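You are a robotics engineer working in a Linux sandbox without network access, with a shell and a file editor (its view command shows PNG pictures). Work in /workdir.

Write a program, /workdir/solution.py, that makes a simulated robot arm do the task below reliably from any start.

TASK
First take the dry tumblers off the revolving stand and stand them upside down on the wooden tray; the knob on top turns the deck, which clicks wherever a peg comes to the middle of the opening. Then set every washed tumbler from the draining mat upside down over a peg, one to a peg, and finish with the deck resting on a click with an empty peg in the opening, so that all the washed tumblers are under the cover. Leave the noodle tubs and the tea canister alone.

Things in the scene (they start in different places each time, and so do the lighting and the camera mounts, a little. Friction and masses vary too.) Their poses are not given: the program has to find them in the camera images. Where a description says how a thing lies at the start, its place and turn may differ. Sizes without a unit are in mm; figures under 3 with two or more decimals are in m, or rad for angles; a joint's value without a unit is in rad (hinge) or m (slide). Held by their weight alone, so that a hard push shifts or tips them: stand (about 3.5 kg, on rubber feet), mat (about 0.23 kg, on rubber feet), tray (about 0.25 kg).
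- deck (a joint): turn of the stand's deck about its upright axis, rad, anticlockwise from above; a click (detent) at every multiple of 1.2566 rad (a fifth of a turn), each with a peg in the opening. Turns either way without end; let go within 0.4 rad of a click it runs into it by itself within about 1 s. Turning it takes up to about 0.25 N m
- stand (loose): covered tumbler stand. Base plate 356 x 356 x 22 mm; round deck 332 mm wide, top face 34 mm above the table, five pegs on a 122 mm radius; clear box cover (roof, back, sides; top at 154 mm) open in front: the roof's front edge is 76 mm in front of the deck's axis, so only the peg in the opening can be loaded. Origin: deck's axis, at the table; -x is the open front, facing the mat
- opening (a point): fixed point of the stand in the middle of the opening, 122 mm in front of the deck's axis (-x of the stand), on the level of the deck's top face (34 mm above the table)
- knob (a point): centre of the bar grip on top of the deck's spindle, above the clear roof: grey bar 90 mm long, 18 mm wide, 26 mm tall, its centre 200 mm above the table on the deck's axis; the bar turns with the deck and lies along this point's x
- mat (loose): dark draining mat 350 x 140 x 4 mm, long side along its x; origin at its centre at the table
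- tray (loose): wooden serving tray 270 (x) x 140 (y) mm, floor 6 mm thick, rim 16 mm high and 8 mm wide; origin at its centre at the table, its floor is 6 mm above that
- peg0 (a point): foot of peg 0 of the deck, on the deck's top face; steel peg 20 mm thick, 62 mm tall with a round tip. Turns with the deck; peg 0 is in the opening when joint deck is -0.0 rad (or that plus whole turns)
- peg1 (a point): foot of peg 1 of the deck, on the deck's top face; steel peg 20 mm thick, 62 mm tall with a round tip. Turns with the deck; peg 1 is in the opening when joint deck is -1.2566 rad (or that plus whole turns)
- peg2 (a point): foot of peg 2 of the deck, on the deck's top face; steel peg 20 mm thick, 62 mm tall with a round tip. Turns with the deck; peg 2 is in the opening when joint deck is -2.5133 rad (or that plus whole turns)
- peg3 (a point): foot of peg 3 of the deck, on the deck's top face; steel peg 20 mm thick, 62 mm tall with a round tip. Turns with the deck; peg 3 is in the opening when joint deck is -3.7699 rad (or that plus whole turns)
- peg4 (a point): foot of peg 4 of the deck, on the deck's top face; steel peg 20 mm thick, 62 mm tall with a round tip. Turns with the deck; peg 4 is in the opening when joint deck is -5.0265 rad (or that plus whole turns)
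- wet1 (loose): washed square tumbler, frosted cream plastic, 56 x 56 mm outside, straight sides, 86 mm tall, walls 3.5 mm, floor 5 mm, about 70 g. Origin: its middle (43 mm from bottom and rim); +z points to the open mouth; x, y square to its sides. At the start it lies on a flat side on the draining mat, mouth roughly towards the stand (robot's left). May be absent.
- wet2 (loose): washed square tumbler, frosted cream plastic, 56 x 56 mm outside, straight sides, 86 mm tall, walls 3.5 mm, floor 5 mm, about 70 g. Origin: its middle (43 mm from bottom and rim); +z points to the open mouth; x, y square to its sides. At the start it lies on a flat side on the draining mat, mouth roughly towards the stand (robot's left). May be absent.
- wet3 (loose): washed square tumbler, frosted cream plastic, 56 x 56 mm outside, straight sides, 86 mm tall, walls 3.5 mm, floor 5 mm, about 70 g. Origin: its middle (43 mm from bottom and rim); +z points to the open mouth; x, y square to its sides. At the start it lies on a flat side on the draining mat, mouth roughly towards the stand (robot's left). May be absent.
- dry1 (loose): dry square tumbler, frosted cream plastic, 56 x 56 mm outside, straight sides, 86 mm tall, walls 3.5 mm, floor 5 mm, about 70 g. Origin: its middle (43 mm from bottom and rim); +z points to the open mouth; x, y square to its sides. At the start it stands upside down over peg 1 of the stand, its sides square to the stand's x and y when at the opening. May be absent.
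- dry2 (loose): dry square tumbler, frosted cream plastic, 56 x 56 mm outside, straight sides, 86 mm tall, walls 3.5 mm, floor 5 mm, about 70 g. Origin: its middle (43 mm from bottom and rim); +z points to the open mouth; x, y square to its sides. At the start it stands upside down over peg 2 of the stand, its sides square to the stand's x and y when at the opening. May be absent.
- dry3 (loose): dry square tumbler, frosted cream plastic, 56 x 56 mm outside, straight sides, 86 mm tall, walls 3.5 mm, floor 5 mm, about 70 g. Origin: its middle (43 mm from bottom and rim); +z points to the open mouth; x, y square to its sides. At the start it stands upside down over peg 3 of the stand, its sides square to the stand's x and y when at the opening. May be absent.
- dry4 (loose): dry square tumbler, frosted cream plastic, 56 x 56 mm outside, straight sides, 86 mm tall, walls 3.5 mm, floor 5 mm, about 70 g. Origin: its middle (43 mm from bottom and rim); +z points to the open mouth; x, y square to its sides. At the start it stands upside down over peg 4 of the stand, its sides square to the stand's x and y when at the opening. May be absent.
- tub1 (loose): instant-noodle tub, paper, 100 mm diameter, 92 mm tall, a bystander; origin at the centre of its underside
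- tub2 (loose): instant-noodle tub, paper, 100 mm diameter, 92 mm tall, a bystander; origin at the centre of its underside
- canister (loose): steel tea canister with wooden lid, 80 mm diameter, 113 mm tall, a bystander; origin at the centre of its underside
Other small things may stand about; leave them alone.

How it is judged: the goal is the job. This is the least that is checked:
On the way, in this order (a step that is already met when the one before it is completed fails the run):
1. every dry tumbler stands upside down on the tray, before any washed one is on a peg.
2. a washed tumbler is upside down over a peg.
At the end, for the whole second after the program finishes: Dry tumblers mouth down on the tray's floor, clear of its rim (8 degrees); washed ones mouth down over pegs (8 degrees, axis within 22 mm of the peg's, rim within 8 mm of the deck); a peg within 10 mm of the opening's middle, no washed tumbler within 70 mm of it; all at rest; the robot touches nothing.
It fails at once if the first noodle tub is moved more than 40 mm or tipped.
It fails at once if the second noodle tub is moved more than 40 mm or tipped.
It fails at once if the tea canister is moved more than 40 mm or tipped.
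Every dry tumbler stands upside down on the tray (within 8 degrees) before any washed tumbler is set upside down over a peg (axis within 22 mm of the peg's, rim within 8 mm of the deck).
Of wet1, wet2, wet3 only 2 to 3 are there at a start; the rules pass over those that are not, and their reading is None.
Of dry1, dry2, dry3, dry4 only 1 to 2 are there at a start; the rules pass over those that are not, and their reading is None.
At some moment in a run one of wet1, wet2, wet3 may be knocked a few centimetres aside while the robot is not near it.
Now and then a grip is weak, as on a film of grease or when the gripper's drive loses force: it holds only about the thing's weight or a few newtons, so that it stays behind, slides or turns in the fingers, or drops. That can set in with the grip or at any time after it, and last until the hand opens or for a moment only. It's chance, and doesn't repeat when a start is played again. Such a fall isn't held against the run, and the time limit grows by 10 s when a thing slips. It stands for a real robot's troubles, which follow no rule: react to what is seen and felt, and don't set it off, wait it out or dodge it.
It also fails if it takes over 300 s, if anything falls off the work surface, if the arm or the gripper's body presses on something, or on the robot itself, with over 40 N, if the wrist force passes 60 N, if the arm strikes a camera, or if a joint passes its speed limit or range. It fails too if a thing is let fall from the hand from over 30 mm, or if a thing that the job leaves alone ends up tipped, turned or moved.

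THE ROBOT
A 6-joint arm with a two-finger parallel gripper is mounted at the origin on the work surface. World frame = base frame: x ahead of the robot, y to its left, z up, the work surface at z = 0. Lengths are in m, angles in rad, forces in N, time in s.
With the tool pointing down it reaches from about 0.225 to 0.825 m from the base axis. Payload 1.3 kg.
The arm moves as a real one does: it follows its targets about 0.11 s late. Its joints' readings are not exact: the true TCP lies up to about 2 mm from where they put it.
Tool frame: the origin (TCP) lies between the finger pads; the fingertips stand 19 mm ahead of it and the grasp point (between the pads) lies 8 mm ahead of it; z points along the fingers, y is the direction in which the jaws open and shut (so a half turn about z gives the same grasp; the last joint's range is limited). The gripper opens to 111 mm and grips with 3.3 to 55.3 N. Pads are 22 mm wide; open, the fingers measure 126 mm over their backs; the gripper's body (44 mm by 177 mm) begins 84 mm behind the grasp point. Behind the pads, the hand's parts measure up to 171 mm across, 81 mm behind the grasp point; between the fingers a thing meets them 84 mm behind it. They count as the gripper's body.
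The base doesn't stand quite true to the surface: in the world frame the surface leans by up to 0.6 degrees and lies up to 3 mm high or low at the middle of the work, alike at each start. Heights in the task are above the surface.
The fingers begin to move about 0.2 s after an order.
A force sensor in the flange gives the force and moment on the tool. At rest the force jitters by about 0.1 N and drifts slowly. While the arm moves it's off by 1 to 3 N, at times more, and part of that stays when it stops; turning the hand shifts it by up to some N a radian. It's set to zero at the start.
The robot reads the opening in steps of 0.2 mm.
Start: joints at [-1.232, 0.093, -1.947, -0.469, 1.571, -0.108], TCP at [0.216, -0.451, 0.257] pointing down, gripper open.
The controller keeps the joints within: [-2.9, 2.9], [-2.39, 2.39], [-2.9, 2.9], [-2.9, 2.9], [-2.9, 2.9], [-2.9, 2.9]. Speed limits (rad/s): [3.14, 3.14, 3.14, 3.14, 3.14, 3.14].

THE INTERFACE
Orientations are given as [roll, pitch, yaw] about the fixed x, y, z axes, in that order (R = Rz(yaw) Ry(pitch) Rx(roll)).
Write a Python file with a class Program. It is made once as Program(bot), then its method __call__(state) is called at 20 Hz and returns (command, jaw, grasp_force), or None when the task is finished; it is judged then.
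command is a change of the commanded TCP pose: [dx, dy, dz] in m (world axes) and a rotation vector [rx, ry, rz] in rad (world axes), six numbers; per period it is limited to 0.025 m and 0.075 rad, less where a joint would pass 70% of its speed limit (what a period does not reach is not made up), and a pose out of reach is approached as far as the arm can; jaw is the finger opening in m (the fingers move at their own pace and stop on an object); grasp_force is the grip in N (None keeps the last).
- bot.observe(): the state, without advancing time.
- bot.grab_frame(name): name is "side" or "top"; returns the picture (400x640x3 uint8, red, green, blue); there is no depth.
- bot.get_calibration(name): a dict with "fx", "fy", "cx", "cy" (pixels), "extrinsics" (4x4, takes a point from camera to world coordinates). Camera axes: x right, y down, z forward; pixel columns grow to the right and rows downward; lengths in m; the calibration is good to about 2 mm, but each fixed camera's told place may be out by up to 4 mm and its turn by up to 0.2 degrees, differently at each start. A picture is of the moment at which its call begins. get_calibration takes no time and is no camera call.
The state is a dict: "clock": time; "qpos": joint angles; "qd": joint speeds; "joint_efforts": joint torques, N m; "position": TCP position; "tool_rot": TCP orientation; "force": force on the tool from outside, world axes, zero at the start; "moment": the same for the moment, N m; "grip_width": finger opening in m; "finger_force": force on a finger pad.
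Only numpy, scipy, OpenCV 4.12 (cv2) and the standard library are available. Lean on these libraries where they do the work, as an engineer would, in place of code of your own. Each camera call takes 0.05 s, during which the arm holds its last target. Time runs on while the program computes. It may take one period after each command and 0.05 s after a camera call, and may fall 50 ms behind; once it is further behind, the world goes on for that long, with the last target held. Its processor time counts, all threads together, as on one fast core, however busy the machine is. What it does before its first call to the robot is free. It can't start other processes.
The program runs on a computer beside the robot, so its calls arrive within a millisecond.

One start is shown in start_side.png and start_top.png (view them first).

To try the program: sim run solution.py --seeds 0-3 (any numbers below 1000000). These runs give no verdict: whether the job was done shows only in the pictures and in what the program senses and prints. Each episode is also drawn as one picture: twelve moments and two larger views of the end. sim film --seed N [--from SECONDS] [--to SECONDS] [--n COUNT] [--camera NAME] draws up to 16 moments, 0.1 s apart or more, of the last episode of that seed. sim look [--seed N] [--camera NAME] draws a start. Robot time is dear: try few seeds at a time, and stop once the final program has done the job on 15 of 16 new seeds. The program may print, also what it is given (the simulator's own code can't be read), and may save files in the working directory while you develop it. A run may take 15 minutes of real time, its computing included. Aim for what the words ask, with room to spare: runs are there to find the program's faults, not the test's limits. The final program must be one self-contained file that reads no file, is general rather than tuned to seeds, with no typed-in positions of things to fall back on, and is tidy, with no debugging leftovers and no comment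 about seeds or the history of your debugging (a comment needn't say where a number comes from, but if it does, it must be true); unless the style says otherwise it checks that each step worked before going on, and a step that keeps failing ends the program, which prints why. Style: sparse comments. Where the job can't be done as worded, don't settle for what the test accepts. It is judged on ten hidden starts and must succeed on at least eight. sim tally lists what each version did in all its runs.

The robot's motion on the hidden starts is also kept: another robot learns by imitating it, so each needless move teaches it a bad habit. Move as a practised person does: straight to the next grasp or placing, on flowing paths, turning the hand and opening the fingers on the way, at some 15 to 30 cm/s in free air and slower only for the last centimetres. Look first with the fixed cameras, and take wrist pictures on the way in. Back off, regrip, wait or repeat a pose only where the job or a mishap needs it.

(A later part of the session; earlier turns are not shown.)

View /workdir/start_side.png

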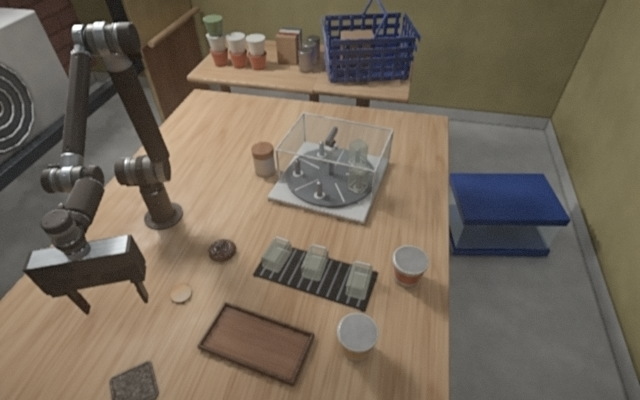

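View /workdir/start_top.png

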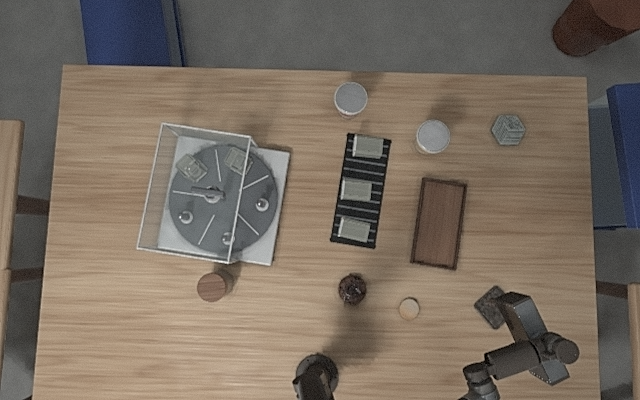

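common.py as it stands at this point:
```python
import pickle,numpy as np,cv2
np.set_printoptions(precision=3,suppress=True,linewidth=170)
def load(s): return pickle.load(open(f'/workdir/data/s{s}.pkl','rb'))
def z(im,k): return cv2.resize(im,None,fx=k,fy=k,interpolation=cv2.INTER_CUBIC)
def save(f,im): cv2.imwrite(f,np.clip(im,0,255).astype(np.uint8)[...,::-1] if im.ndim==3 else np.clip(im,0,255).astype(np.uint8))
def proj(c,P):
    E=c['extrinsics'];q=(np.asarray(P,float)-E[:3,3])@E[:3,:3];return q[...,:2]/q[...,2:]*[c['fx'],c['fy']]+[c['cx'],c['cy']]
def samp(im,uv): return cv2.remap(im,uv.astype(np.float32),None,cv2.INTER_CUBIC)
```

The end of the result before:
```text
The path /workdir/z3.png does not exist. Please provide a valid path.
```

```bash
cd /workdir; python3 - <<'E'
from common import *
rows=[]
for s in (0,1,4,6,9):
    d=load(s);r=[]
    for n,sl in (('top',np.s_[90:300,120:500]),('side',np.s_[100:310,220:460])):
        im=cv2.GaussianBlur(d[n][0].astype(np.float32),(0,0),.8)
        X,Y=np.meshgrid(np.arange(.3,.8,.004),np.arange(-.35,.55,.004));o=samp(im,proj(d[n+'_cal'],np.dstack([X,Y,0*X]))).reshape(-1,3)+1e-3
        a=(o[:,0]-o[:,1])/o[:,1];aw=np.percentile(a,70);wood=np.median(o[abs(a-aw)<.02],0)
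        gr=o[(a<aw-.12)];white=np.median(gr[gr.sum(1)>np.percentile(gr.sum(1),80)],0)
        nn=np.cross(white,wood);nn/=nn[1];print(s,n,wood,white,nn)
        r.append(z((im@nn)[sl]*25+80,2))
    rows.append(np.hstack(r))
save('z1.png',np.vstack(rows))
d=load(9);im=np.mean(d['top'],0).astype(np.float32)
X,Y=np.meshgrid(np.arange(.3,.75,.0005),np.arange(.6,.1,-.0005))
save('z2.png',np.hstack([samp(im,proj(d['top_cal'],np.dstack([X,Y,0*X+h]))) for h in (.034,.154)]))
log,pics=pickle.load(open('data/probe.pkl','rb'))
save('z3.png',np.hstack([z(np.mean(load(1)['side'],0)[150:330,0:180],5),z(pics[1][1]['side'][0:180,250:430],5)]))
E
```

View /workdir/z1.png

View /workdir/z2.png

View /workdir/z3.png

```text
0 top [143.275 124.702 105.956] [169.615 171.792 167.988] [-0.45   1.    -0.568]
0 side [156.52  128.971 105.607] [168.827 164.202 160.578] [-0.461  1.    -0.538]
1 top [147.689 132.028 109.007] [156.352 162.013 155.279] [-0.482  1.    -0.558]
1 side [159.186 137.772 112.429] [172.717 174.496 170.556] [-0.502  1.    -0.515]
4 top [139.504 122.254 101.877] [162.464 165.389 162.474] [-0.493  1.    -0.525]
4 side [161.937 136.369 110.428] [171.867 167.97  163.646] [-0.501  1.    -0.5  ]
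6 top [126.187 111.97   95.285] [130.48  132.555 130.556] [-0.492  1.    -0.524]
6 side [158.999 133.749 108.865] [157.61  153.879 152.757] [-0.516  1.    -0.475]
9 top [144.642 125.148 105.432] [164.074 165.112 161.608] [-0.464  1.    -0.551]
9 side [158.907 131.739 107.815] [165.272 159.868 155.153] [-0.469  1.    -0.531]
```

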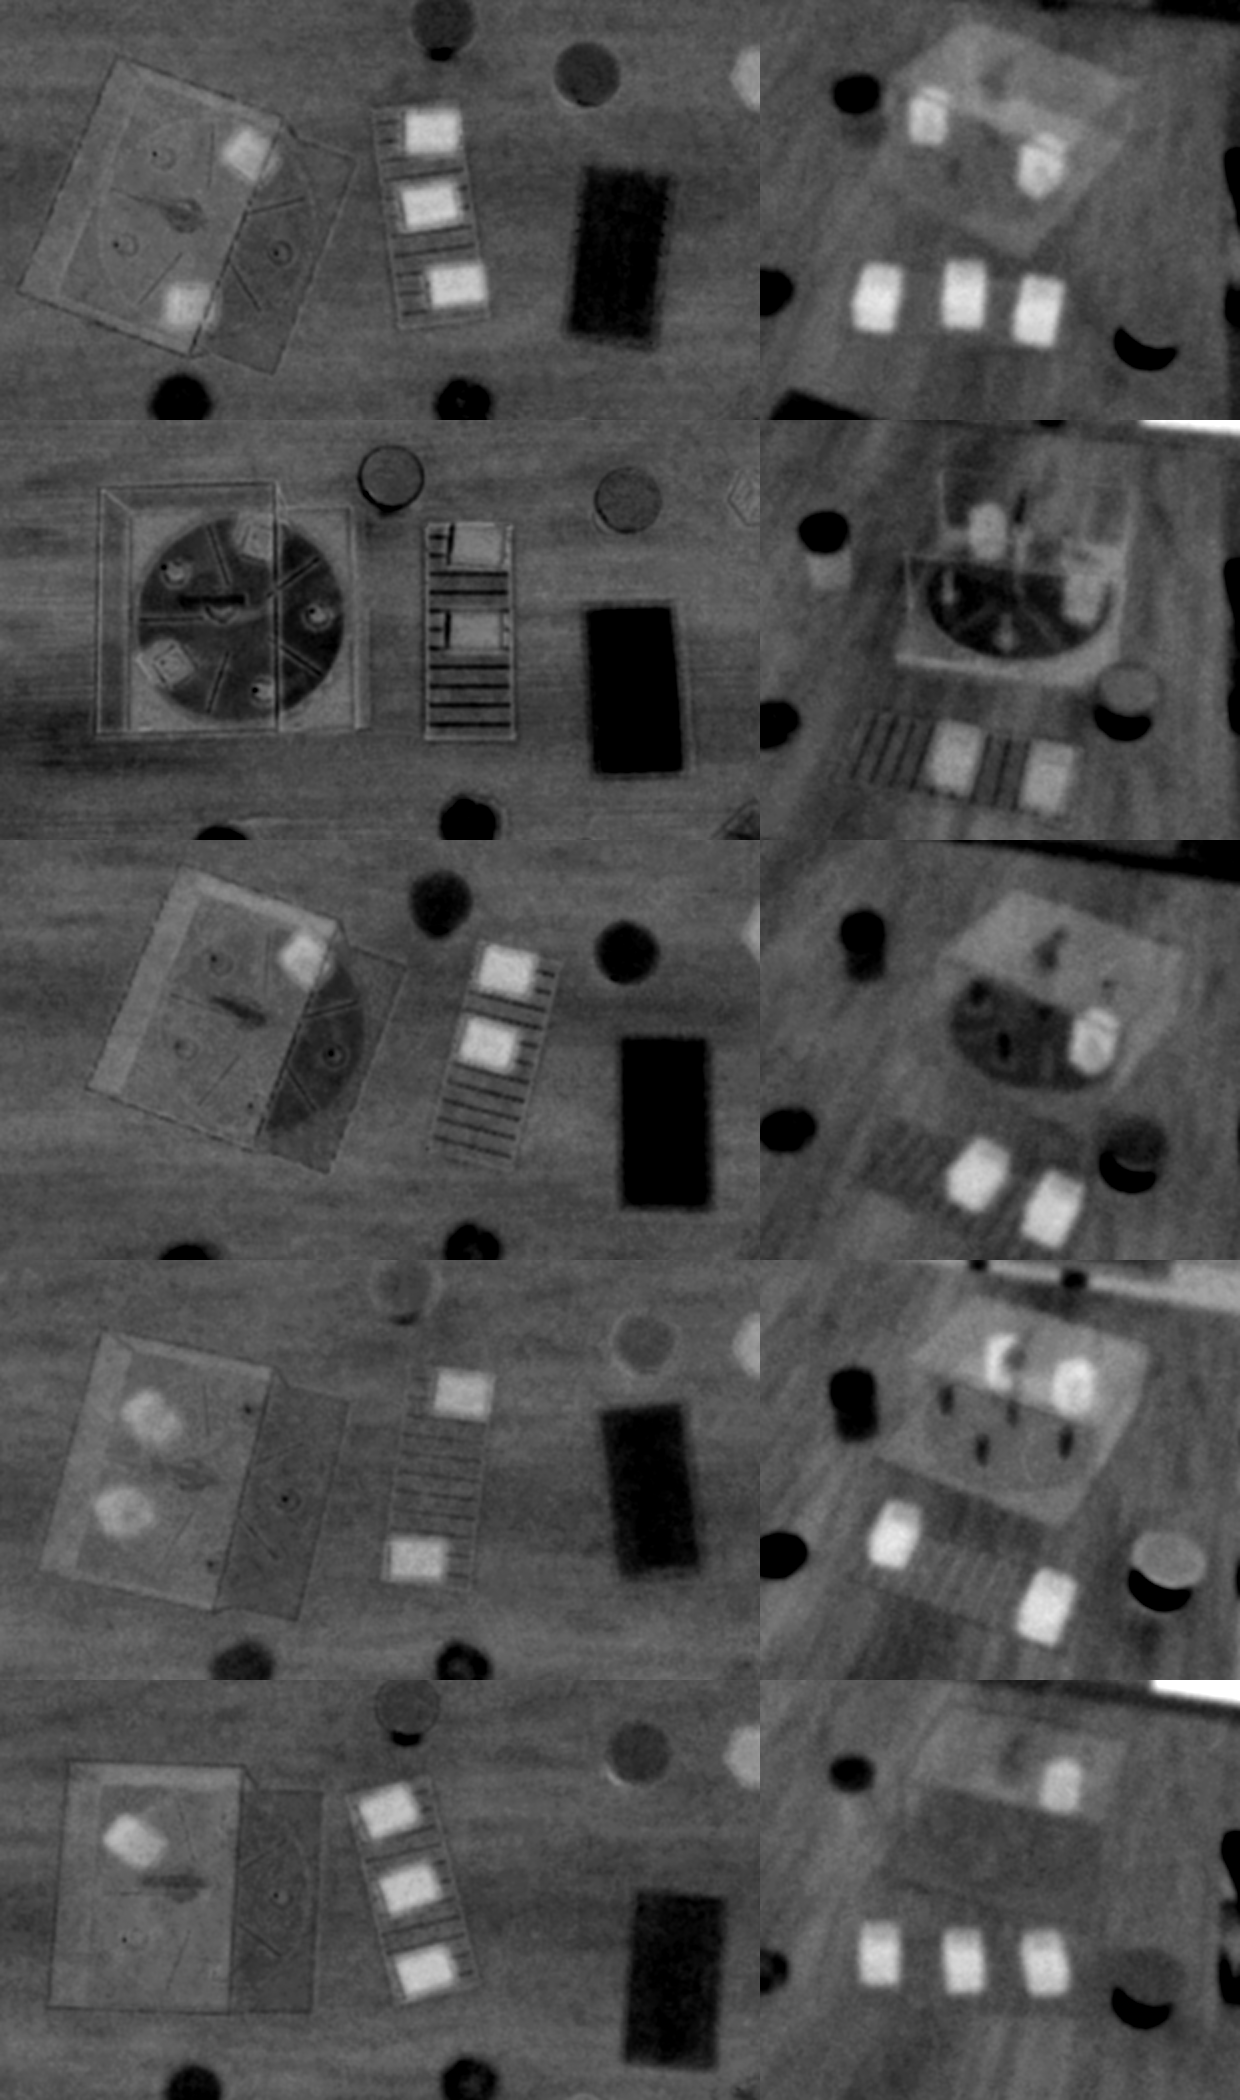

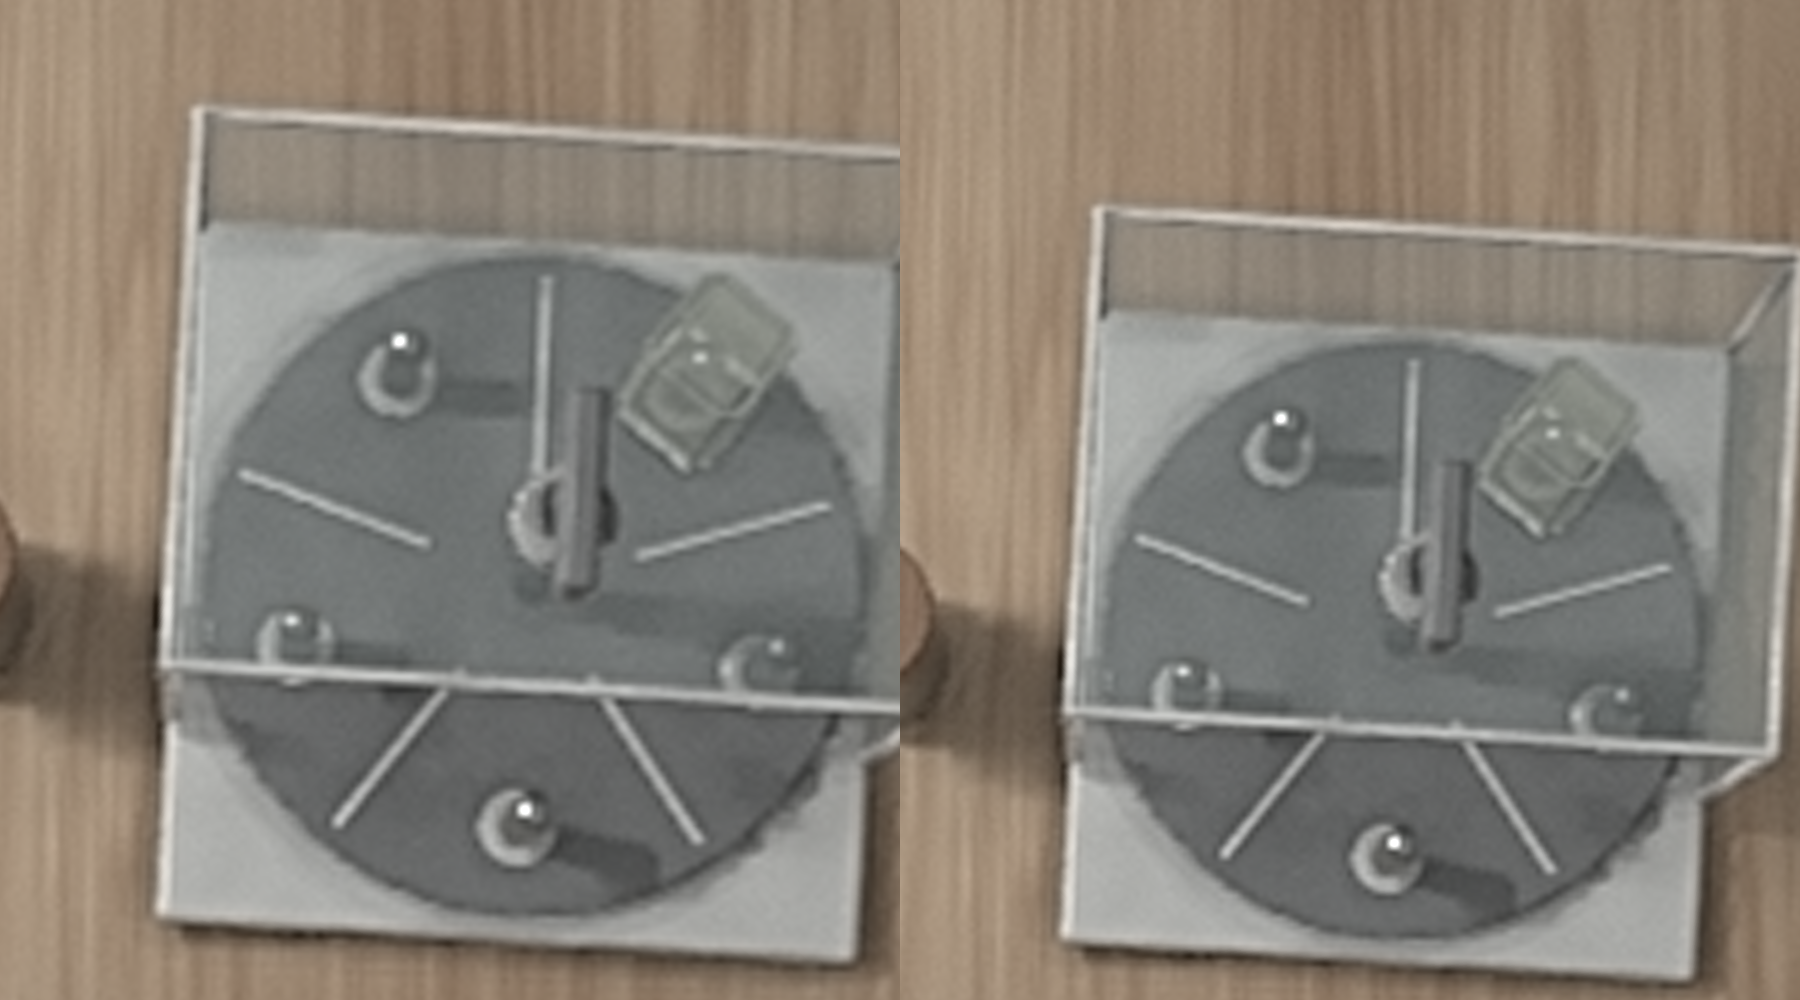

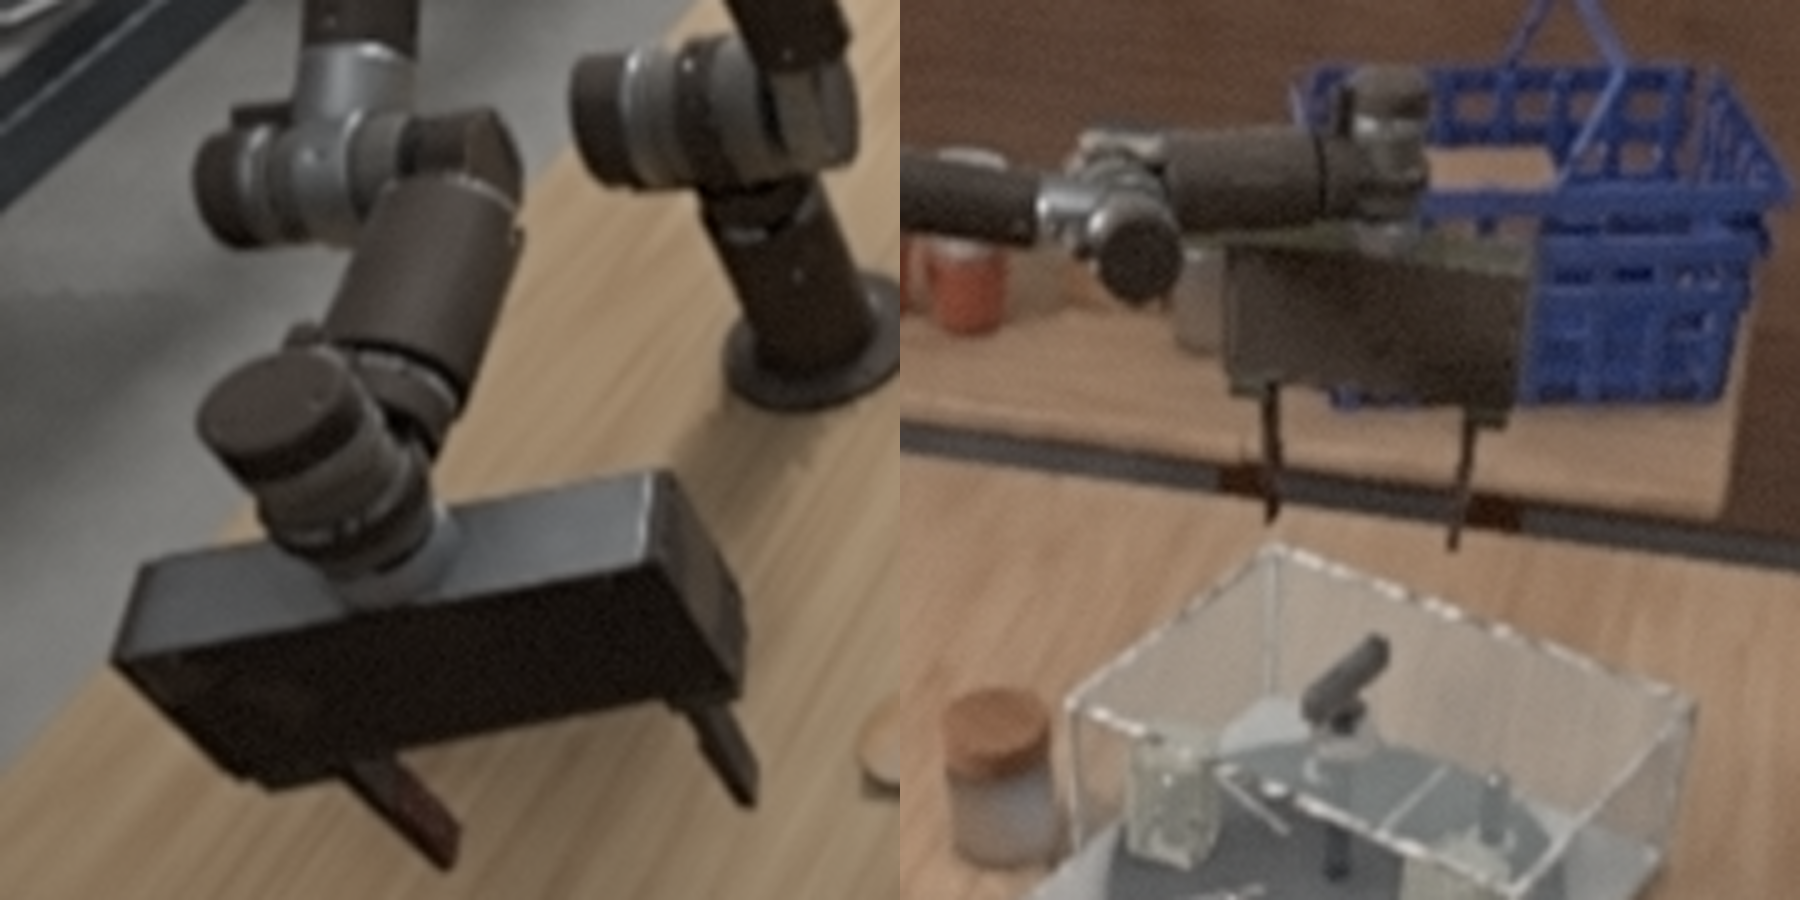

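```bash
cd /workdir; cat > p1.py <<'E'
"""Unload the dry tumblers from a revolving stand and load the washed ones.

All poses are in the frame of the work surface. A hand pose is that of the grasp point.
"""
from dataclasses import dataclass
from itertools import product

import cv2
import numpy as np
from scipy.interpolate import BSpline
from scipy.optimize import differential_evolution
from scipy.spatial.transform import Rotation, Slerp

cv2.setNumThreads(1)

PERIOD = 0.05
UP = np.array([0.0, 0.0, 1.0])
DOWNWARD = np.diag([1.0, -1.0, -1.0])

# The work surface in the base frame, measured by touching it with the fingertips.
SURFACE_ORIGIN = np.array([0.0, 0.0, 0.0008])
SURFACE_ROT = Rotation.from_rotvec([-0.0088, -0.0046, 0.0]).as_matrix()

# Link lengths, fitted to the robot's joint and TCP readings.
SHOULDER, SIDESTEP, UPPER_ARM, FOREARM, WRIST_LINK, TOOL = 0.206, 0.0536, 0.4106, 0.3373, 0.1582, 0.2048
GRASP_AHEAD = 0.008
START_JOINTS = np.array([-1.232, 0.093, -1.947, -0.469, 1.571, -0.108])
JOINT_LOW = np.array([-2.8, -2.3, -2.82, -2.5, 0.4, -2.86])
JOINT_HIGH = np.array([2.8, 2.3, -0.3, 1.4, 2.74, 2.86])

CLICK = 2 * np.pi / 5
PLATE_HALF, PLATE_TOP = 0.178, 0.022
DECK_RADIUS, DECK_TOP = 0.166, 0.034
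PEG_CIRCLE, PEG_RADIUS, PEG_HEIGHT = 0.122, 0.010, 0.062
ROOF_FRONT, ROOF_TOP = -0.076, 0.154
KNOB_HALF, KNOB_HEIGHT = np.array([0.045, 0.009, 0.013]), 0.200
MAT_HALF = np.array([0.175, 0.070, 0.002])
TRAY_HALF, TRAY_FLOOR, TRAY_RIM = np.array([0.135, 0.070, 0.008]), 0.006, 0.008
TUMBLER_HALF = np.array([0.028, 0.028, 0.043])
TUB_HEIGHT, CANISTER_HEIGHT, CLUTTER_HEIGHT = 0.092, 0.113, 0.045

CORNERS = np.array(list(product((-1.0, 1.0), repeat=3)))
FACES = [(0, 1, 3, 2), (4, 6, 7, 5), (0, 4, 5, 1), (2, 3, 7, 6), (0, 2, 6, 4), (1, 5, 7, 3)]
BOTTOM_FACE, MOUTH_FACE = 4, 5
EDGES = np.array([(i, i | bit) for i in range(8) for bit in (1, 2, 4) if not i & bit])
FACE_EDGES = np.array([[sum(int((f[k - 1], f[k]) == (a, b)) - int((f[k - 1], f[k]) == (b, a)) for k in range(4))
                        for a, b in EDGES] for f in FACES], float)


class Mishap(Exception):
    """A step did not work; the scene needs a fresh look."""


class GiveUp(Exception):
    """The job cannot go on."""


# ---------------------------------------------------------------- geometry

def rot(axis, angle):
    return Rotation.from_rotvec(np.multiply.outer(angle, np.eye(3)["xyz".index(axis)])).as_matrix()


def wrap(angle, period=2 * np.pi):
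    return (angle + period / 2) % period - period / 2


def norm(v):
    return np.linalg.norm(v, axis=-1)


def place(p, R, points):
    """Local points of one pose or of many poses, in the outer frame."""
    return p[..., None, :] + points @ np.swapaxes(R, -1, -2)


def planar(params, height=0.0):
    """Poses from rows of (x, y, yaw)."""
    params = np.asarray(params, float)
    return params * [1, 1, 0] + height * UP, rot("z", params[..., 2])


def lying(yaw):
    """Orientation of a tumbler on its side with the mouth towards yaw."""
    return rot("z", yaw) @ rot("y", np.pi / 2)


def inverted(yaw):
    return rot("z", yaw) @ DOWNWARD


def ring(radius, height, count=40):
    angle = np.linspace(0, 2 * np.pi, count, endpoint=False)
    return np.c_[radius * np.cos(angle), radius * np.sin(angle), np.full(count, height)]


def outline(x0, x1, half_width, height, count=20):
    corners = np.array([[x0, -half_width, height], [x1, -half_width, height],
                        [x1, half_width, height], [x0, half_width, height]])
    return np.linspace(corners, np.roll(corners, 1, axis=0), count, endpoint=False).reshape(-1, 3)


def half_height(R):
    return np.abs(R[..., 2, :]) @ TUMBLER_HALF


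def maximise(score, centre, reach, rounds=20, population=12):
    """Best parameters within reach of centre; score takes one row per candidate."""
    centre, reach = np.asarray(centre, float), np.asarray(reach, float)
    result = differential_evolution(lambda x: -score(x.T), np.c_[centre - reach, centre + reach], x0=centre,
                                    maxiter=rounds, popsize=population, tol=0, polish=False, rng=0,
                                    mutation=(0.4, 0.9), recombination=0.9, vectorized=True, updating="deferred")
    return result.x, -result.fun


@dataclass
class Solid:
    """A box, optionally grown sideways by a radius, which makes cylinders too."""
    p: np.ndarray
    R: np.ndarray
    half: np.ndarray
    radius: float = 0.0

    def corners(self):
        return place(self.p, self.R, CORNERS * self.half)

    def distance(self, points):
        d = np.abs((points - self.p) @ self.R) - self.half
        x, y, z = d[..., 0], d[..., 1], d[..., 2]
        flat = np.hypot(np.maximum(x, 0), np.maximum(y, 0)) + np.minimum(np.maximum(x, y), 0) - self.radius
        return np.hypot(np.maximum(flat, 0), np.maximum(z, 0)) + np.minimum(np.maximum(flat, z), 0)

    def covers(self, points, margin=0.0):
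        level = points * [1, 1, 0] + self.p[2] * UP
        return Solid(self.p, self.R, self.half + UP, self.radius).distance(level) < margin


def cylinder(xy, radius, top):
    return Solid(np.array([xy[0], xy[1], top / 2]), np.eye(3), UP * top / 2, radius)


# ---------------------------------------------------------------- the arm's shape

def forward(q):
    """TCP pose in the base frame."""
    base = rot("z", q[0])
    pitches = np.cumsum([q[1], -q[2], q[3]])
    links = np.array([UPPER_ARM, FOREARM, WRIST_LINK])
    wrist = base @ [links @ np.sin(pitches), SIDESTEP, SHOULDER + links @ np.cos(pitches)]
    R = base @ rot("y", pitches[2]) @ rot("z", q[4]) @ rot("y", -q[5]) @ [[0, -1, 0], [0, 0, -1], [1, 0, 0]]
    return wrist + TOOL * R[:, 2], R


def joints(P, R):
    """Elbow-up joint angles for many hand poses."""
    x, z = R[:, :, 0], R[:, :, 2]
    wrist = P - (TOOL + GRASP_AHEAD) * z
    q1 = np.arctan2(wrist[:, 1], wrist[:, 0]) - np.arcsin(SIDESTEP / np.maximum(norm(wrist[:, :2]), SIDESTEP))
    base = rot("z", q1)
    wrist, x, z = (np.einsum("nij,ni->nj", base, v) for v in (wrist, x, z))
    q5 = np.arccos(np.clip(-z[:, 1], -1, 1))
    pitch = np.arctan2(-z[:, 2], z[:, 0])
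    out = wrist[:, 0] - WRIST_LINK * np.sin(pitch)
    high = wrist[:, 2] - SHOULDER - WRIST_LINK * np.cos(pitch)
    bend = np.arccos(np.clip((out**2 + high**2 - UPPER_ARM**2 - FOREARM**2) / (2 * UPPER_ARM * FOREARM), -1, 1))
    q2 = np.arctan2(out, high) - np.arctan2(FOREARM * np.sin(bend), UPPER_ARM + FOREARM * np.cos(bend))
    x = np.einsum("nij,ni->nj", rot("y", pitch) @ rot("z", q5), x)
    return np.c_[q1, q2, -bend, pitch - q2 - bend, q5, np.arctan2(-x[:, 0], x[:, 2])]


def in_range(q):
    return np.all((q > JOINT_LOW) & (q < JOINT_HIGH), axis=-1)


def arm_spine(q):
    """Points along the wrist and forearm: wrist centre, joint 4, the end of its housing, forearm end, elbow."""
    pitches = np.cumsum(q[:, 1:4] * [1, -1, 1], axis=1)
    links = np.array([UPPER_ARM, FOREARM, WRIST_LINK])
    out = np.cumsum(links * np.sin(pitches), axis=1)[:, [2, 1, 1, 1, 0]]
    high = np.cumsum(links * np.cos(pitches), axis=1)[:, [2, 1, 1, 1, 0]] + SHOULDER
    side = np.broadcast_to(SIDESTEP - np.array([0, 0, 0.10, 0.07, 0.07]), out.shape)
    return np.stack([out, side, high], axis=-1) @ np.swapaxes(rot("z", q[:, 0]), 1, 2)


def arm_spheres(P, R, q, jaw):
    """Spheres on the fingers, the gripper's body, the wrist and the forearm."""
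    finger = jaw / 2 + 0.004
    hand = np.array([(x, y, z, 0.004) for x in (-0.008, 0.008) for y in (-finger, finger)
                     for z in (0.008, -0.010, -0.030, -0.055)]
                    + [(x, y, z, 0.006) for x in (-0.018, 0.018) for y in np.linspace(-0.085, 0.085, 7)
                       for z in (-0.086, -0.150)]
                    + [(0, y, -0.115, 0.024) for y in np.linspace(-0.07, 0.07, 5)]
                    + [(0, 0, z, 0.036) for z in (-0.175, -0.245)])
    blend = np.array([[1, 0, 0, 0, 0], [0.67, 0.33, 0, 0, 0], [0.33, 0.67, 0, 0, 0], [0, 1, 0, 0, 0],
                      [0, 0.5, 0.5, 0, 0], [0, 0, 1, 0, 0], [0, 0, 0, 0.8, 0.2], [0, 0, 0, 0.6, 0.4]])
    centres = np.concatenate([place(P, R, hand[:, :3]), blend @ arm_spine(q)], axis=1)
    return centres, np.r_[hand[:, 3], np.full(len(blend), 0.042)]


def clearance(centres, radii, solids):
    """Least gap to the surface and the solids, for each row of spheres."""
    gap = centres[..., 2] - radii
    low, high = centres.min(axis=(0, 1)), centres.max(axis=(0, 1))
    for solid in solids:
        extent = np.abs(solid.R) @ solid.half + [solid.radius, solid.radius, 0] + 0.06
        if np.all(solid.p + extent > low) and np.all(solid.p - extent < high):
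            gap = np.minimum(gap, solid.distance(centres) - radii)
    return gap.min(axis=-1)


# ---------------------------------------------------------------- pictures

class Camera:
    def __init__(self, bot, name):
        self.bot, self.name = bot, name
        cal = bot.get_calibration(name)
        extrinsics = np.asarray(cal["extrinsics"])
        self.R = SURFACE_ROT.T @ extrinsics[:3, :3]
        self.p = SURFACE_ROT.T @ (extrinsics[:3, 3] - SURFACE_ORIGIN)
        self.focal, self.centre = np.array([cal["fx"], cal["fy"]]), np.array([cal["cx"], cal["cy"]])
        self.background = self.tumbler_colour = None

    def shoot(self, frames=1):
        """Takes a picture, and notes where the hand is and what the arm hides."""
        state = self.bot.observe()
        self.image = np.mean([self.bot.grab_frame(self.name) for _ in range(frames)], axis=0, dtype=np.float32)
        self.hand = p, R = hand_pose(state)
        self.hidden = self.mask(place(p, R, CORNERS * [0.024, 0.090, 0.040] - 0.120 * UP))
        for side in (-1, 1):
            middle = [0, side * (state["grip_width"] / 2 + 0.004), -0.036]
            self.hidden |= self.mask(place(p, R, CORNERS * [0.012, 0.005, 0.048] + middle))
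        spine = arm_spine(np.asarray(state["qpos"])[None])[0]
        chain = np.vstack([p - 0.17 * R[:, 2], p - 0.24 * R[:, 2], spine, SHOULDER * UP, np.zeros(3)])
        for a, b in zip(chain, chain[1:]):
            width = 0.095 * self.focal[0] / min(norm(a - self.p), norm(b - self.p))
            ends = self.project(np.array([a, b])).round().astype(int).tolist()
            cv2.line(self.hidden, ends[0], ends[1], 1, int(width))
        self.colour = colour_features(self.image)

    def project(self, points):
        local = (points - self.p) @ self.R
        return local[..., :2] / local[..., 2:] * self.focal + self.centre

    def sample(self, image, points):
        return lookup(image, self.project(points))

    def mask(self, points, grow=0):
        mask = np.zeros(self.image.shape[:2], np.uint8)
        hull = cv2.convexHull((self.project(points) * 16).round().astype(np.int32))
        cv2.fillConvexPoly(mask, hull, 1, shift=4)
        if grow:
            cv2.polylines(mask, [hull], True, 1, 2 * grow + 1, shift=4)
        return mask

    def ridges(self):
        grey = np.log(self.image.mean(axis=2) + 20)
        return np.clip(cv2.GaussianBlur(grey, (0, 0), 0.8) - cv2.GaussianBlur(grey, (0, 0), 2.2), -0.15, 0.15)

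    def evidence(self, window, others):
        """Per pixel of a window: how much it looks like a tumbler (0 to 1), and how much it can tell."""
        behind = self.background[window]
        axis, change = self.tumbler_colour - behind, self.colour[window] - behind
        contrast = np.einsum("ijk,ijk->ij", axis, axis)
        share = np.einsum("ijk,ijk->ij", axis, change) / (contrast + 1e-5)
        stray = norm(change - np.clip(share, 0, 1.1)[..., None] * axis)
        likeness = np.clip(share, 0, 1) * np.clip(2 - stray / 0.045, 0, 1)
        hidden = self.hidden.copy()
        for other in others:
            hidden |= self.mask(other.corners())
        return likeness, np.minimum(contrast / 0.07**2, 1) * (1 - hidden[window])


def hand_pose(state):
    R = SURFACE_ROT.T @ Rotation.from_euler("xyz", state["tool_rot"]).as_matrix()
    return SURFACE_ROT.T @ (state["position"] - SURFACE_ORIGIN) + GRASP_AHEAD * R[:, 2], R


def lookup(image, pixels):
    grid = pixels.reshape(-1, pixels.shape[-2], 2).astype(np.float32)
    values = cv2.remap(image, grid, None, cv2.INTER_LINEAR, borderMode=cv2.BORDER_REPLICATE)
    return values.reshape(pixels.shape[:-1] + image.shape[2:])


def colour_features(image):
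    """Log brightness (weighted down, as shadows change it), redness and yellowness."""
    red, green, blue = cv2.split(cv2.GaussianBlur(image, (0, 0), 0.7))
    grey = (red + green + blue) / 3 + 20
    return cv2.merge([0.12 * np.log(grey), (red - green) / grey, 1.5 * (green - blue) / grey])


class Silhouette:
    """Scores tumbler poses near a point in one picture, summing inside their outlines by Green's theorem."""
    THRESHOLD = 0.38
    STEPS = ((np.arange(10) + 0.5) / 10)[:, None]

    def __init__(self, camera, near, reach, others):
        self.camera = camera
        pixels = camera.project(near + CORNERS * (reach + 0.05))
        size = np.array(camera.image.shape[1::-1])
        self.origin = np.clip(pixels.min(axis=0), 0, size - 2).astype(int)
        end = np.clip(pixels.max(axis=0), self.origin + 2, size).astype(int)
        likeness, weight = camera.evidence(np.s_[self.origin[1]:end[1], self.origin[0]:end[0]], others)
        layers = np.dstack([likeness * weight, weight, np.ones_like(weight)])
        self.running = (np.cumsum(layers, axis=1) - layers / 2).astype(np.float32)

    def faces(self, P, R):
        """Summed likeness, weight and area of each face."""
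        pixels = self.camera.project(place(P, R, CORNERS * (TUMBLER_HALF - [0.001, 0.001, 0]))) - self.origin
        start, run = pixels[:, EDGES[:, 0]], pixels[:, EDGES[:, 1]] - pixels[:, EDGES[:, 0]]
        along = (start[:, :, None] + run[:, :, None] * self.STEPS).reshape(len(P), -1, 2)
        edges = lookup(self.running, along).reshape(len(P), 12, -1, 3).mean(axis=2) * run[..., 1:]
        faces = FACE_EDGES @ edges
        return faces * np.sign(faces[..., 2:])

    def totals(self, P, R):
        return self.faces(P, R).sum(axis=1) / 2

    def score(self, P, R):
        return self.totals(P, R) @ [1, -self.THRESHOLD, 0]


@dataclass(eq=False)
class Tumbler:
    washed: bool
    p: np.ndarray
    R: np.ndarray
    peg: int | None = None

    def solid(self):
        return Solid(self.p, self.R, TUMBLER_HALF)


class Scene:
    """What is known of the things on the table, and the means to see them."""
    CELL = 0.005

    def __init__(self, bot):
        self.cameras = self.top, self.side = Camera(bot, "top"), Camera(bot, "side")
        for camera in self.cameras:
            camera.shoot(frames=2)
        x, y = np.meshgrid(np.arange(0.1, 0.95, self.CELL), np.arange(-0.7, 0.7, self.CELL))
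        self.grid = np.dstack([x, y, np.zeros_like(x)])
        self.workspace = (norm(self.grid) > 0.2) & (norm(self.grid) < 0.85)
        seen = self.plan_view(0.0)[self.workspace]
        self.wood = np.median(seen[seen[:, 1] > np.percentile(seen[:, 1], 35)], axis=0)
        self.find_stand()
        self.find_mat_and_tray()
        self.find_bystanders()
        self.find_tumblers()

    # -- first look

    def plan_view(self, height):
        return self.top.sample(self.top.colour, self.grid + height * UP)

    def greyness(self, view):
        return np.clip((self.wood[1] - view[..., 1]) / 0.09, 0, 1)

    def darkness(self, view):
        return np.clip((self.wood[0] - view[..., 0]) / 0.07, 0, 1)

    def match(self, likeness, half, radius=0.0, yaws=(0.0,), allowed=True):
        """Best (x, y, yaw) of a shape in a plan view, with the contrast between it and its border."""
        steps = int((norm(half[:2]) + radius + 0.02) / self.CELL)
        x, y = np.meshgrid(*[np.arange(-steps, steps + 1) * self.CELL] * 2)
        best = None, -np.inf
        for yaw in yaws:
            distance = Solid(np.zeros(3), rot("z", yaw), half + UP, radius).distance(np.dstack([x, y, 0 * x]))
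            inside, border = distance < 0, (distance > 0.003) & (distance < 0.018)
            kernel = inside / inside.sum() - border / border.sum()
            response = cv2.filter2D(likeness.astype(np.float32), -1, kernel) * (self.workspace & allowed)
            cell = np.unravel_index(response.argmax(), response.shape)
            if response[cell] > best[1]:
                best = self.grid[cell] + yaw * UP, response[cell]
        return best

    @staticmethod
    def spokes():
        """The light lines on the deck, between the pegs."""
        line = np.linspace([0.06, 0, DECK_TOP], [0.15, 0, DECK_TOP], 14)
        return place(np.zeros((5, 3)), rot("z", np.arange(5) * CLICK), line).reshape(-1, 3)

    def find_stand(self):
        view = self.plan_view(DECK_TOP)
        rough, contrast = self.match(self.greyness(view) * (0.6 + self.darkness(view + 0.03 * np.eye(3)[0] * -1)),
                                     np.zeros(3), DECK_RADIUS)
        marks = np.vstack([self.spokes(), outline(ROOF_FRONT + 0.001, 0.176, 0.176, ROOF_TOP - 0.001)])
        ridges = {camera: camera.ridges() for camera in self.cameras}

        def score(camera, params):
            return camera.sample(ridges[camera], place(*planar(params), marks)).mean(axis=-1)

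        shifts = np.arange(-0.016, 0.017, 0.004)
        trials = np.array(list(product(shifts, shifts, np.radians(np.arange(0, 360, 3))))) + rough
        rough = trials[score(self.top, trials).argmax()]
        fits = [maximise(lambda x: score(camera, x), rough, [reach, reach, 0.05])
                for camera, reach in zip(self.cameras, (0.008, 0.022))]
        self.dbg = contrast, fits
        if min(quality for _, quality in fits) < 0.015:
            raise GiveUp("the stand is not to be seen")
        pose = 0.65 * fits[0][0] + 0.35 * fits[1][0]
        for camera, (fit, _) in zip(self.cameras, fits):
            camera.p = camera.p + (pose - fit) * [1, 1, 0]
        self.stand, self.stand_yaw = pose * [1, 1, 0], pose[2]
        self.deck = max(np.arange(-2, 3) * CLICK, key=self.bar_contrast)

    def bar_contrast(self, deck):
        """How sharply the long sides of the knob's bar show if the deck stands at this angle."""
        R, total = rot("z", self.stand_yaw + deck), 0.0
        spine = np.outer(np.r_[-0.042:-0.02:6j, 0.02:0.042:6j], R[:, 0]) + self.stand + KNOB_HEIGHT * UP
        for camera in self.cameras:
            across = np.cross(R[:, 0], spine[0] - camera.p)
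            across *= 0.02 / norm(across)
            left, middle, right = (camera.sample(camera.colour, spine + k * across) for k in (-1, 0, 1))
            total += np.minimum(norm(middle - left), norm(middle - right)).mean()
        return total

    def find_mat_and_tray(self):
        view, yaws = self.plan_view(0.005), np.radians(np.arange(-90, 90, 6))
        rough, mat_contrast = self.match(self.greyness(view) * (0.5 + self.darkness(view)) / 1.5, MAT_HALF, yaws=yaws,
                                         allowed=norm(self.grid - self.stand) > 0.22)
        inner, outer = (outline(-MAT_HALF[0] - g, MAT_HALF[0] + g, MAT_HALF[1] + g, 0.003) for g in (-0.004, 0.004))

        def brightness(params, points):
            return self.top.sample(self.top.colour, place(*planar(params), points))[..., 0].mean(axis=-1)

        pose, _ = maximise(lambda x: brightness(x, outer) - brightness(x, inner), rough, [0.015, 0.015, 0.1])
        self.mat = Solid(*planar(pose, MAT_HALF[2]), MAT_HALF)

        redness = np.clip((view[..., 1] - self.wood[1]) / 0.05, -0.3, 1)
        rough, tray_contrast = self.match(np.maximum(redness, self.darkness(view) * (1 - self.greyness(view))),
                                          TRAY_HALF, yaws=yaws)
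        rim = outline(-TRAY_HALF[0] + 0.004, TRAY_HALF[0] - 0.004, TRAY_HALF[1] - 0.004, 0.012)
        pose, _ = maximise(lambda x: -brightness(x, rim), rough, [0.02, 0.02, 0.12])
        self.tray = Solid(*planar(pose, TRAY_HALF[2]), TRAY_HALF)
        self.dbg += (mat_contrast, tray_contrast)
        if min(mat_contrast, tray_contrast) < 0.25:
            raise GiveUp("the mat or the tray is not to be seen")

    def find_bystanders(self):
        height = 0.09
        view = self.plan_view(height)
        known = self.top.hidden.copy()
        for solid in (self.plate(), self.cover(), self.mat, self.tray):
            known |= self.top.mask(solid.corners(), grow=1)
        odd = (self.greyness(view) > 0.6) | (view[..., 1] > self.wood[1] + 0.035)
        odd &= self.top.sample(known, self.grid + height * UP) == 0
        odd = cv2.morphologyEx(odd.astype(np.uint8), cv2.MORPH_CLOSE, np.ones((3, 3)))
        depth = cv2.distanceTransform(odd, cv2.DIST_L2, 5) * self.CELL
        peaks = (depth == cv2.dilate(depth, np.ones((9, 9)))) & (depth > 0.014) & (depth < 0.07)
        self.bystanders = []
        for cell in map(tuple, np.argwhere(peaks & (norm(self.grid) < 0.92))):
            radius = depth[cell]
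            colour = np.median(view[norm(self.grid - self.grid[cell]) < radius], axis=0)
            if radius < 0.03 or self.darkness(colour) > 0.8:
                top = CLUTTER_HEIGHT
            else:
                top = TUB_HEIGHT if self.greyness(colour) > 0.6 else CANISTER_HEIGHT
            ray = self.grid[cell] + height * UP - self.top.p
            centre = self.top.p + ray * (top - self.top.p[2]) / ray[2]
            if not any(other.covers(centre) for other in self.bystanders):
                self.bystanders.append(cylinder(centre, radius + 0.004, top))

    def find_tumblers(self):
        height = 2 * MAT_HALF[2] + TUMBLER_HALF[0]
        view = self.plan_view(height + 0.015)
        pale = self.greyness(view) * (1 - self.darkness(view))
        allowed = self.mat.covers(self.grid, -0.005)
        towards = self.stand - self.mat.p
        across = self.mat.R[:, 1] * np.sign(towards @ self.mat.R[:, 1])
        yaws = np.arctan2(across[1], across[0]) + np.radians(np.arange(-40, 41, 10))
        self.tumblers = []
        for _ in range(3):
            pose, contrast = self.match(pale, TUMBLER_HALF[::-1], yaws=yaws, allowed=allowed)
            self.dbg += (contrast,)
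            if contrast > 0.4:
                self.tumblers.append(Tumbler(True, planar(pose, height)[0], lying(pose[2])))
                allowed &= norm((self.grid - pose)[..., :2]) > 0.055
        if not self.tumblers:
            raise GiveUp("no washed tumbler is to be seen on the mat")

        pegged = [Tumbler(False, *self.seat(peg), peg) for peg in range(5)]
        for camera in self.cameras:
            cores = [camera.mask(Solid(t.p - 0.015 * t.R[:, 2], t.R, TUMBLER_HALF / 2).corners())
                     for t in self.tumblers]
            camera.tumbler_colour = np.median(camera.colour[np.any(cores, axis=0)], axis=0)
            self.learn_background(camera, self.tumblers + pegged)
        self.dbg += ([round(self.presence(t, [self.top])[0], 2) for t in pegged],)
        self.tumblers += [t for t in pegged if self.presence(t, [self.top])[0] > 0.5]
        for camera in self.cameras:
            self.learn_background(camera, self.tumblers)
        for tumbler in self.tumblers:
            if tumbler.washed:
                self.refit(tumbler, 0.015, 0.25)

    def learn_background(self, camera, tumblers):
        """The present picture with these tumblers painted over in the colour of what lies behind them."""
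        parts = [self.mat.corners(), self.plate().corners(), self.cover().corners(),
                 self.stand + ring(DECK_RADIUS, DECK_TOP),
                 place(self.stand, rot("z", self.stand_yaw), outline(ROOF_FRONT, PLATE_HALF, PLATE_HALF, ROOF_TOP, 1))]
        region = sum(camera.mask(points) << bit for bit, points in enumerate(parts))
        hole = np.any([camera.mask(t.solid().corners(), grow=3) for t in tumblers], axis=0)
        nearby = cv2.dilate(hole.astype(np.uint8), np.ones((31, 31))).astype(bool) & ~hole
        camera.background = camera.colour.copy()
        for label in np.unique(region[hole]):
            source = nearby & (region == label)
            camera.background[hole & (region == label)] = np.median(
                camera.colour[source if source.any() else nearby], axis=0)
        wood = np.median(camera.colour[nearby & (region == 0)], axis=0)
        camera.background[cv2.dilate(camera.hidden, np.ones((7, 7))) > 0] = wood

    # -- the model

    def plate(self):
        return Solid(self.stand + PLATE_TOP / 2 * UP, rot("z", self.stand_yaw),
                     np.array([PLATE_HALF, PLATE_HALF, PLATE_TOP / 2]))

    def cover(self):
        R = rot("z", self.stand_yaw)
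        return Solid(self.stand + R @ [(PLATE_HALF + ROOF_FRONT) / 2, 0, (ROOF_TOP + PLATE_TOP) / 2], R,
                     np.array([(PLATE_HALF - ROOF_FRONT) / 2, PLATE_HALF, (ROOF_TOP - PLATE_TOP) / 2]))

    def knob(self):
        return Solid(self.stand + KNOB_HEIGHT * UP, rot("z", self.stand_yaw + self.deck), KNOB_HALF)

    def seat(self, peg):
        """Pose of a tumbler upside down over this peg."""
        yaw = self.stand_yaw + self.deck + peg * CLICK
        return self.stand + rot("z", yaw) @ [-PEG_CIRCLE, 0, DECK_TOP + TUMBLER_HALF[2]], inverted(yaw)

    def front_peg(self):
        return round(-self.deck / CLICK) % 5

    def occupant(self, peg):
        return next((t for t in self.tumblers if t.peg == peg), None)

    def others(self, tumbler):
        return [t.solid() for t in self.tumblers if t is not tumbler]

    def obstacles(self, without=None):
        peg = cylinder(self.seat(self.front_peg())[0], PEG_RADIUS, DECK_TOP + PEG_HEIGHT)
        return [self.plate(), self.cover(), self.knob(), cylinder(self.stand, 0.024, KNOB_HEIGHT - 0.03), peg,
                cylinder(self.stand, DECK_RADIUS, DECK_TOP), self.mat, self.tray,
                *self.bystanders, *self.others(without)]

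    def floor(self, points):
        """Height of what a tumbler would rest on at these places."""
        levels = [(cylinder(self.stand, DECK_RADIUS, DECK_TOP), DECK_TOP), (self.plate(), PLATE_TOP),
                  (self.tray, TRAY_FLOOR), (self.mat, 2 * MAT_HALF[2])]
        return np.select([solid.covers(points) for solid, _ in levels], [top for _, top in levels], 0.0)

    def on_tray(self, tumbler):
        corners = tumbler.solid().corners()
        return tumbler.R[2, 2] < -0.99 and self.tray.covers(corners, -TRAY_RIM - 0.002).all()

    def shift(self, offset):
        """Moves all that was seen, cameras included, to agree with what was felt."""
        self.stand = self.stand + offset
        for thing in (*self.cameras, self.mat, self.tray, *self.bystanders, *self.tumblers):
            thing.p = thing.p + offset

    def turn_deck(self, angle):
        turn = rot("z", angle)
        self.deck += angle
        for tumbler in self.tumblers:
            if tumbler.peg is not None:
                tumbler.p, tumbler.R = self.stand + turn @ (tumbler.p - self.stand), turn @ tumbler.R

    # -- later looks

    def presence(self, tumbler, cameras=None):
        """Mean likeness inside the tumbler's outline, and the share of the outline that is in view."""
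        totals = sum(Silhouette(camera, tumbler.p, 0.0, self.others(tumbler)).totals(tumbler.p[None], tumbler.R[None])[0]
                     for camera in cameras or self.cameras)
        return totals[0] / max(totals[1], 1), totals[1] / max(totals[2], 1)

    def refit(self, tumbler, reach, turn, rounds=14):
        """Slides and turns a resting tumbler to fit the pictures."""
        views = [Silhouette(camera, tumbler.p, reach, self.others(tumbler)) for camera in self.cameras]

        def poses(params):
            P, R = planar(params)
            return P + tumbler.p, R @ tumbler.R

        def score(params):
            P, R = poses(params)
            return sum(weight * view.score(P, R) for weight, view in zip((1, 0.5), views)) - 100 * norm(params[:, :2])

        tumbler.p, tumbler.R = poses(maximise(score, np.zeros(3), [reach, reach, turn], rounds)[0])
E
cat > t1.py <<'E'
import time,sys
from common import load,z,save
from p1 import *
np.set_printoptions(precision=3,suppress=True,linewidth=200)
class Bot:
    def __init__(s,d): s.d=d;s.i=0
    def get_calibration(s,n): return s.d[n+'_cal']
    def observe(s): return s.d['state']
    def grab_frame(s,n): s.i+=1;return s.d[n][s.i%4]
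def draw(sc,c,k=3,im=None):
    im=np.ascontiguousarray(z(c.image if im is None else im,k).clip(0,255).astype(np.uint8))
    def box(s,col):
        u=((c.project(s.corners())+.5)*k-.5).round().astype(int).tolist()
        for a,b in EDGES: cv2.line(im,u[a],u[b],col,1)
    for s in (sc.mat,sc.tray,sc.cover(),sc.knob()): box(s,(0,0,255))
    for t in sc.tumblers: box(t.solid(),(255,0,0) if t.washed else (255,255,0))
    for b in sc.bystanders: cv2.polylines(im,[((c.project(b.p*[1,1,0]+ring(b.radius,2*b.p[2]))+.5)*k).astype(np.int32)],True,(0,255,0) if b.p[2]>.03 else (255,0,255))
    return im
if __name__=='__main__':
  T=[];S=[]
  for s in range(12):
    t=time.process_time();sc=Scene(Bot(load(s)));t=time.process_time()-t
    f=sc.dbg[1]
    print(s,'%.2fs'%t,round(sc.dbg[0],2),f[0][0],(f[1][0]-f[0][0])*1e3,np.array([f[0][1],f[1][1]]),np.array(sc.dbg[2:7]),np.array(sc.dbg[7]),sc.deck,np.array([sc.bar_contrast(k*CLICK) for k in range(5)]))
    print('   ',[np.array(sc.presence(t)).round(2).tolist() for t in sc.tumblers])
    T.append(draw(sc,sc.top,2)[140:660,220:1060])
    c=sc.side;l,w=c.evidence(np.s_[:,:],[]);c=sc.top;l2,w2=c.evidence(np.s_[:,:],[])
    S.append(np.hstack([draw(sc,sc.side,2)[200:620,480:900],z(np.hstack([(l*w)[100:310,240:450],(l2*w2)[90:300,140:400]])*255,2)[...,None].repeat(3,2)]))
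  save('z1.png',np.vstack([np.hstack(T[i:i+2]) for i in range(0,8,2)]))
  save('z2.png',np.vstack([S[i] for i in (0,1,5,6,10)]))
  q=load(0)['state'];p,R=forward(q['qpos']);print(p,q['position'],joints((p+.008*R[:,2])[None],R[None]),q['qpos'],forward(START_JOINTS))
E
python3 t1.py
```

```text
Traceback (most recent call last):
  File "/workdir/t1.py", line 22, in <module>
    t=time.process_time();sc=Scene(Bot(load(s)));t=time.process_time()-t
                             ~~~~~^^^^^^^^^^^^^^
  File "/workdir/p1.py", line 346, in __init__
    self.find_stand()
    ~~~~~~~~~~~~~~~^^
  File "/workdir/p1.py", line 400, in find_stand
    raise GiveUp("the stand is not to be seen")
p1.GiveUp: the stand is not to be seen
```

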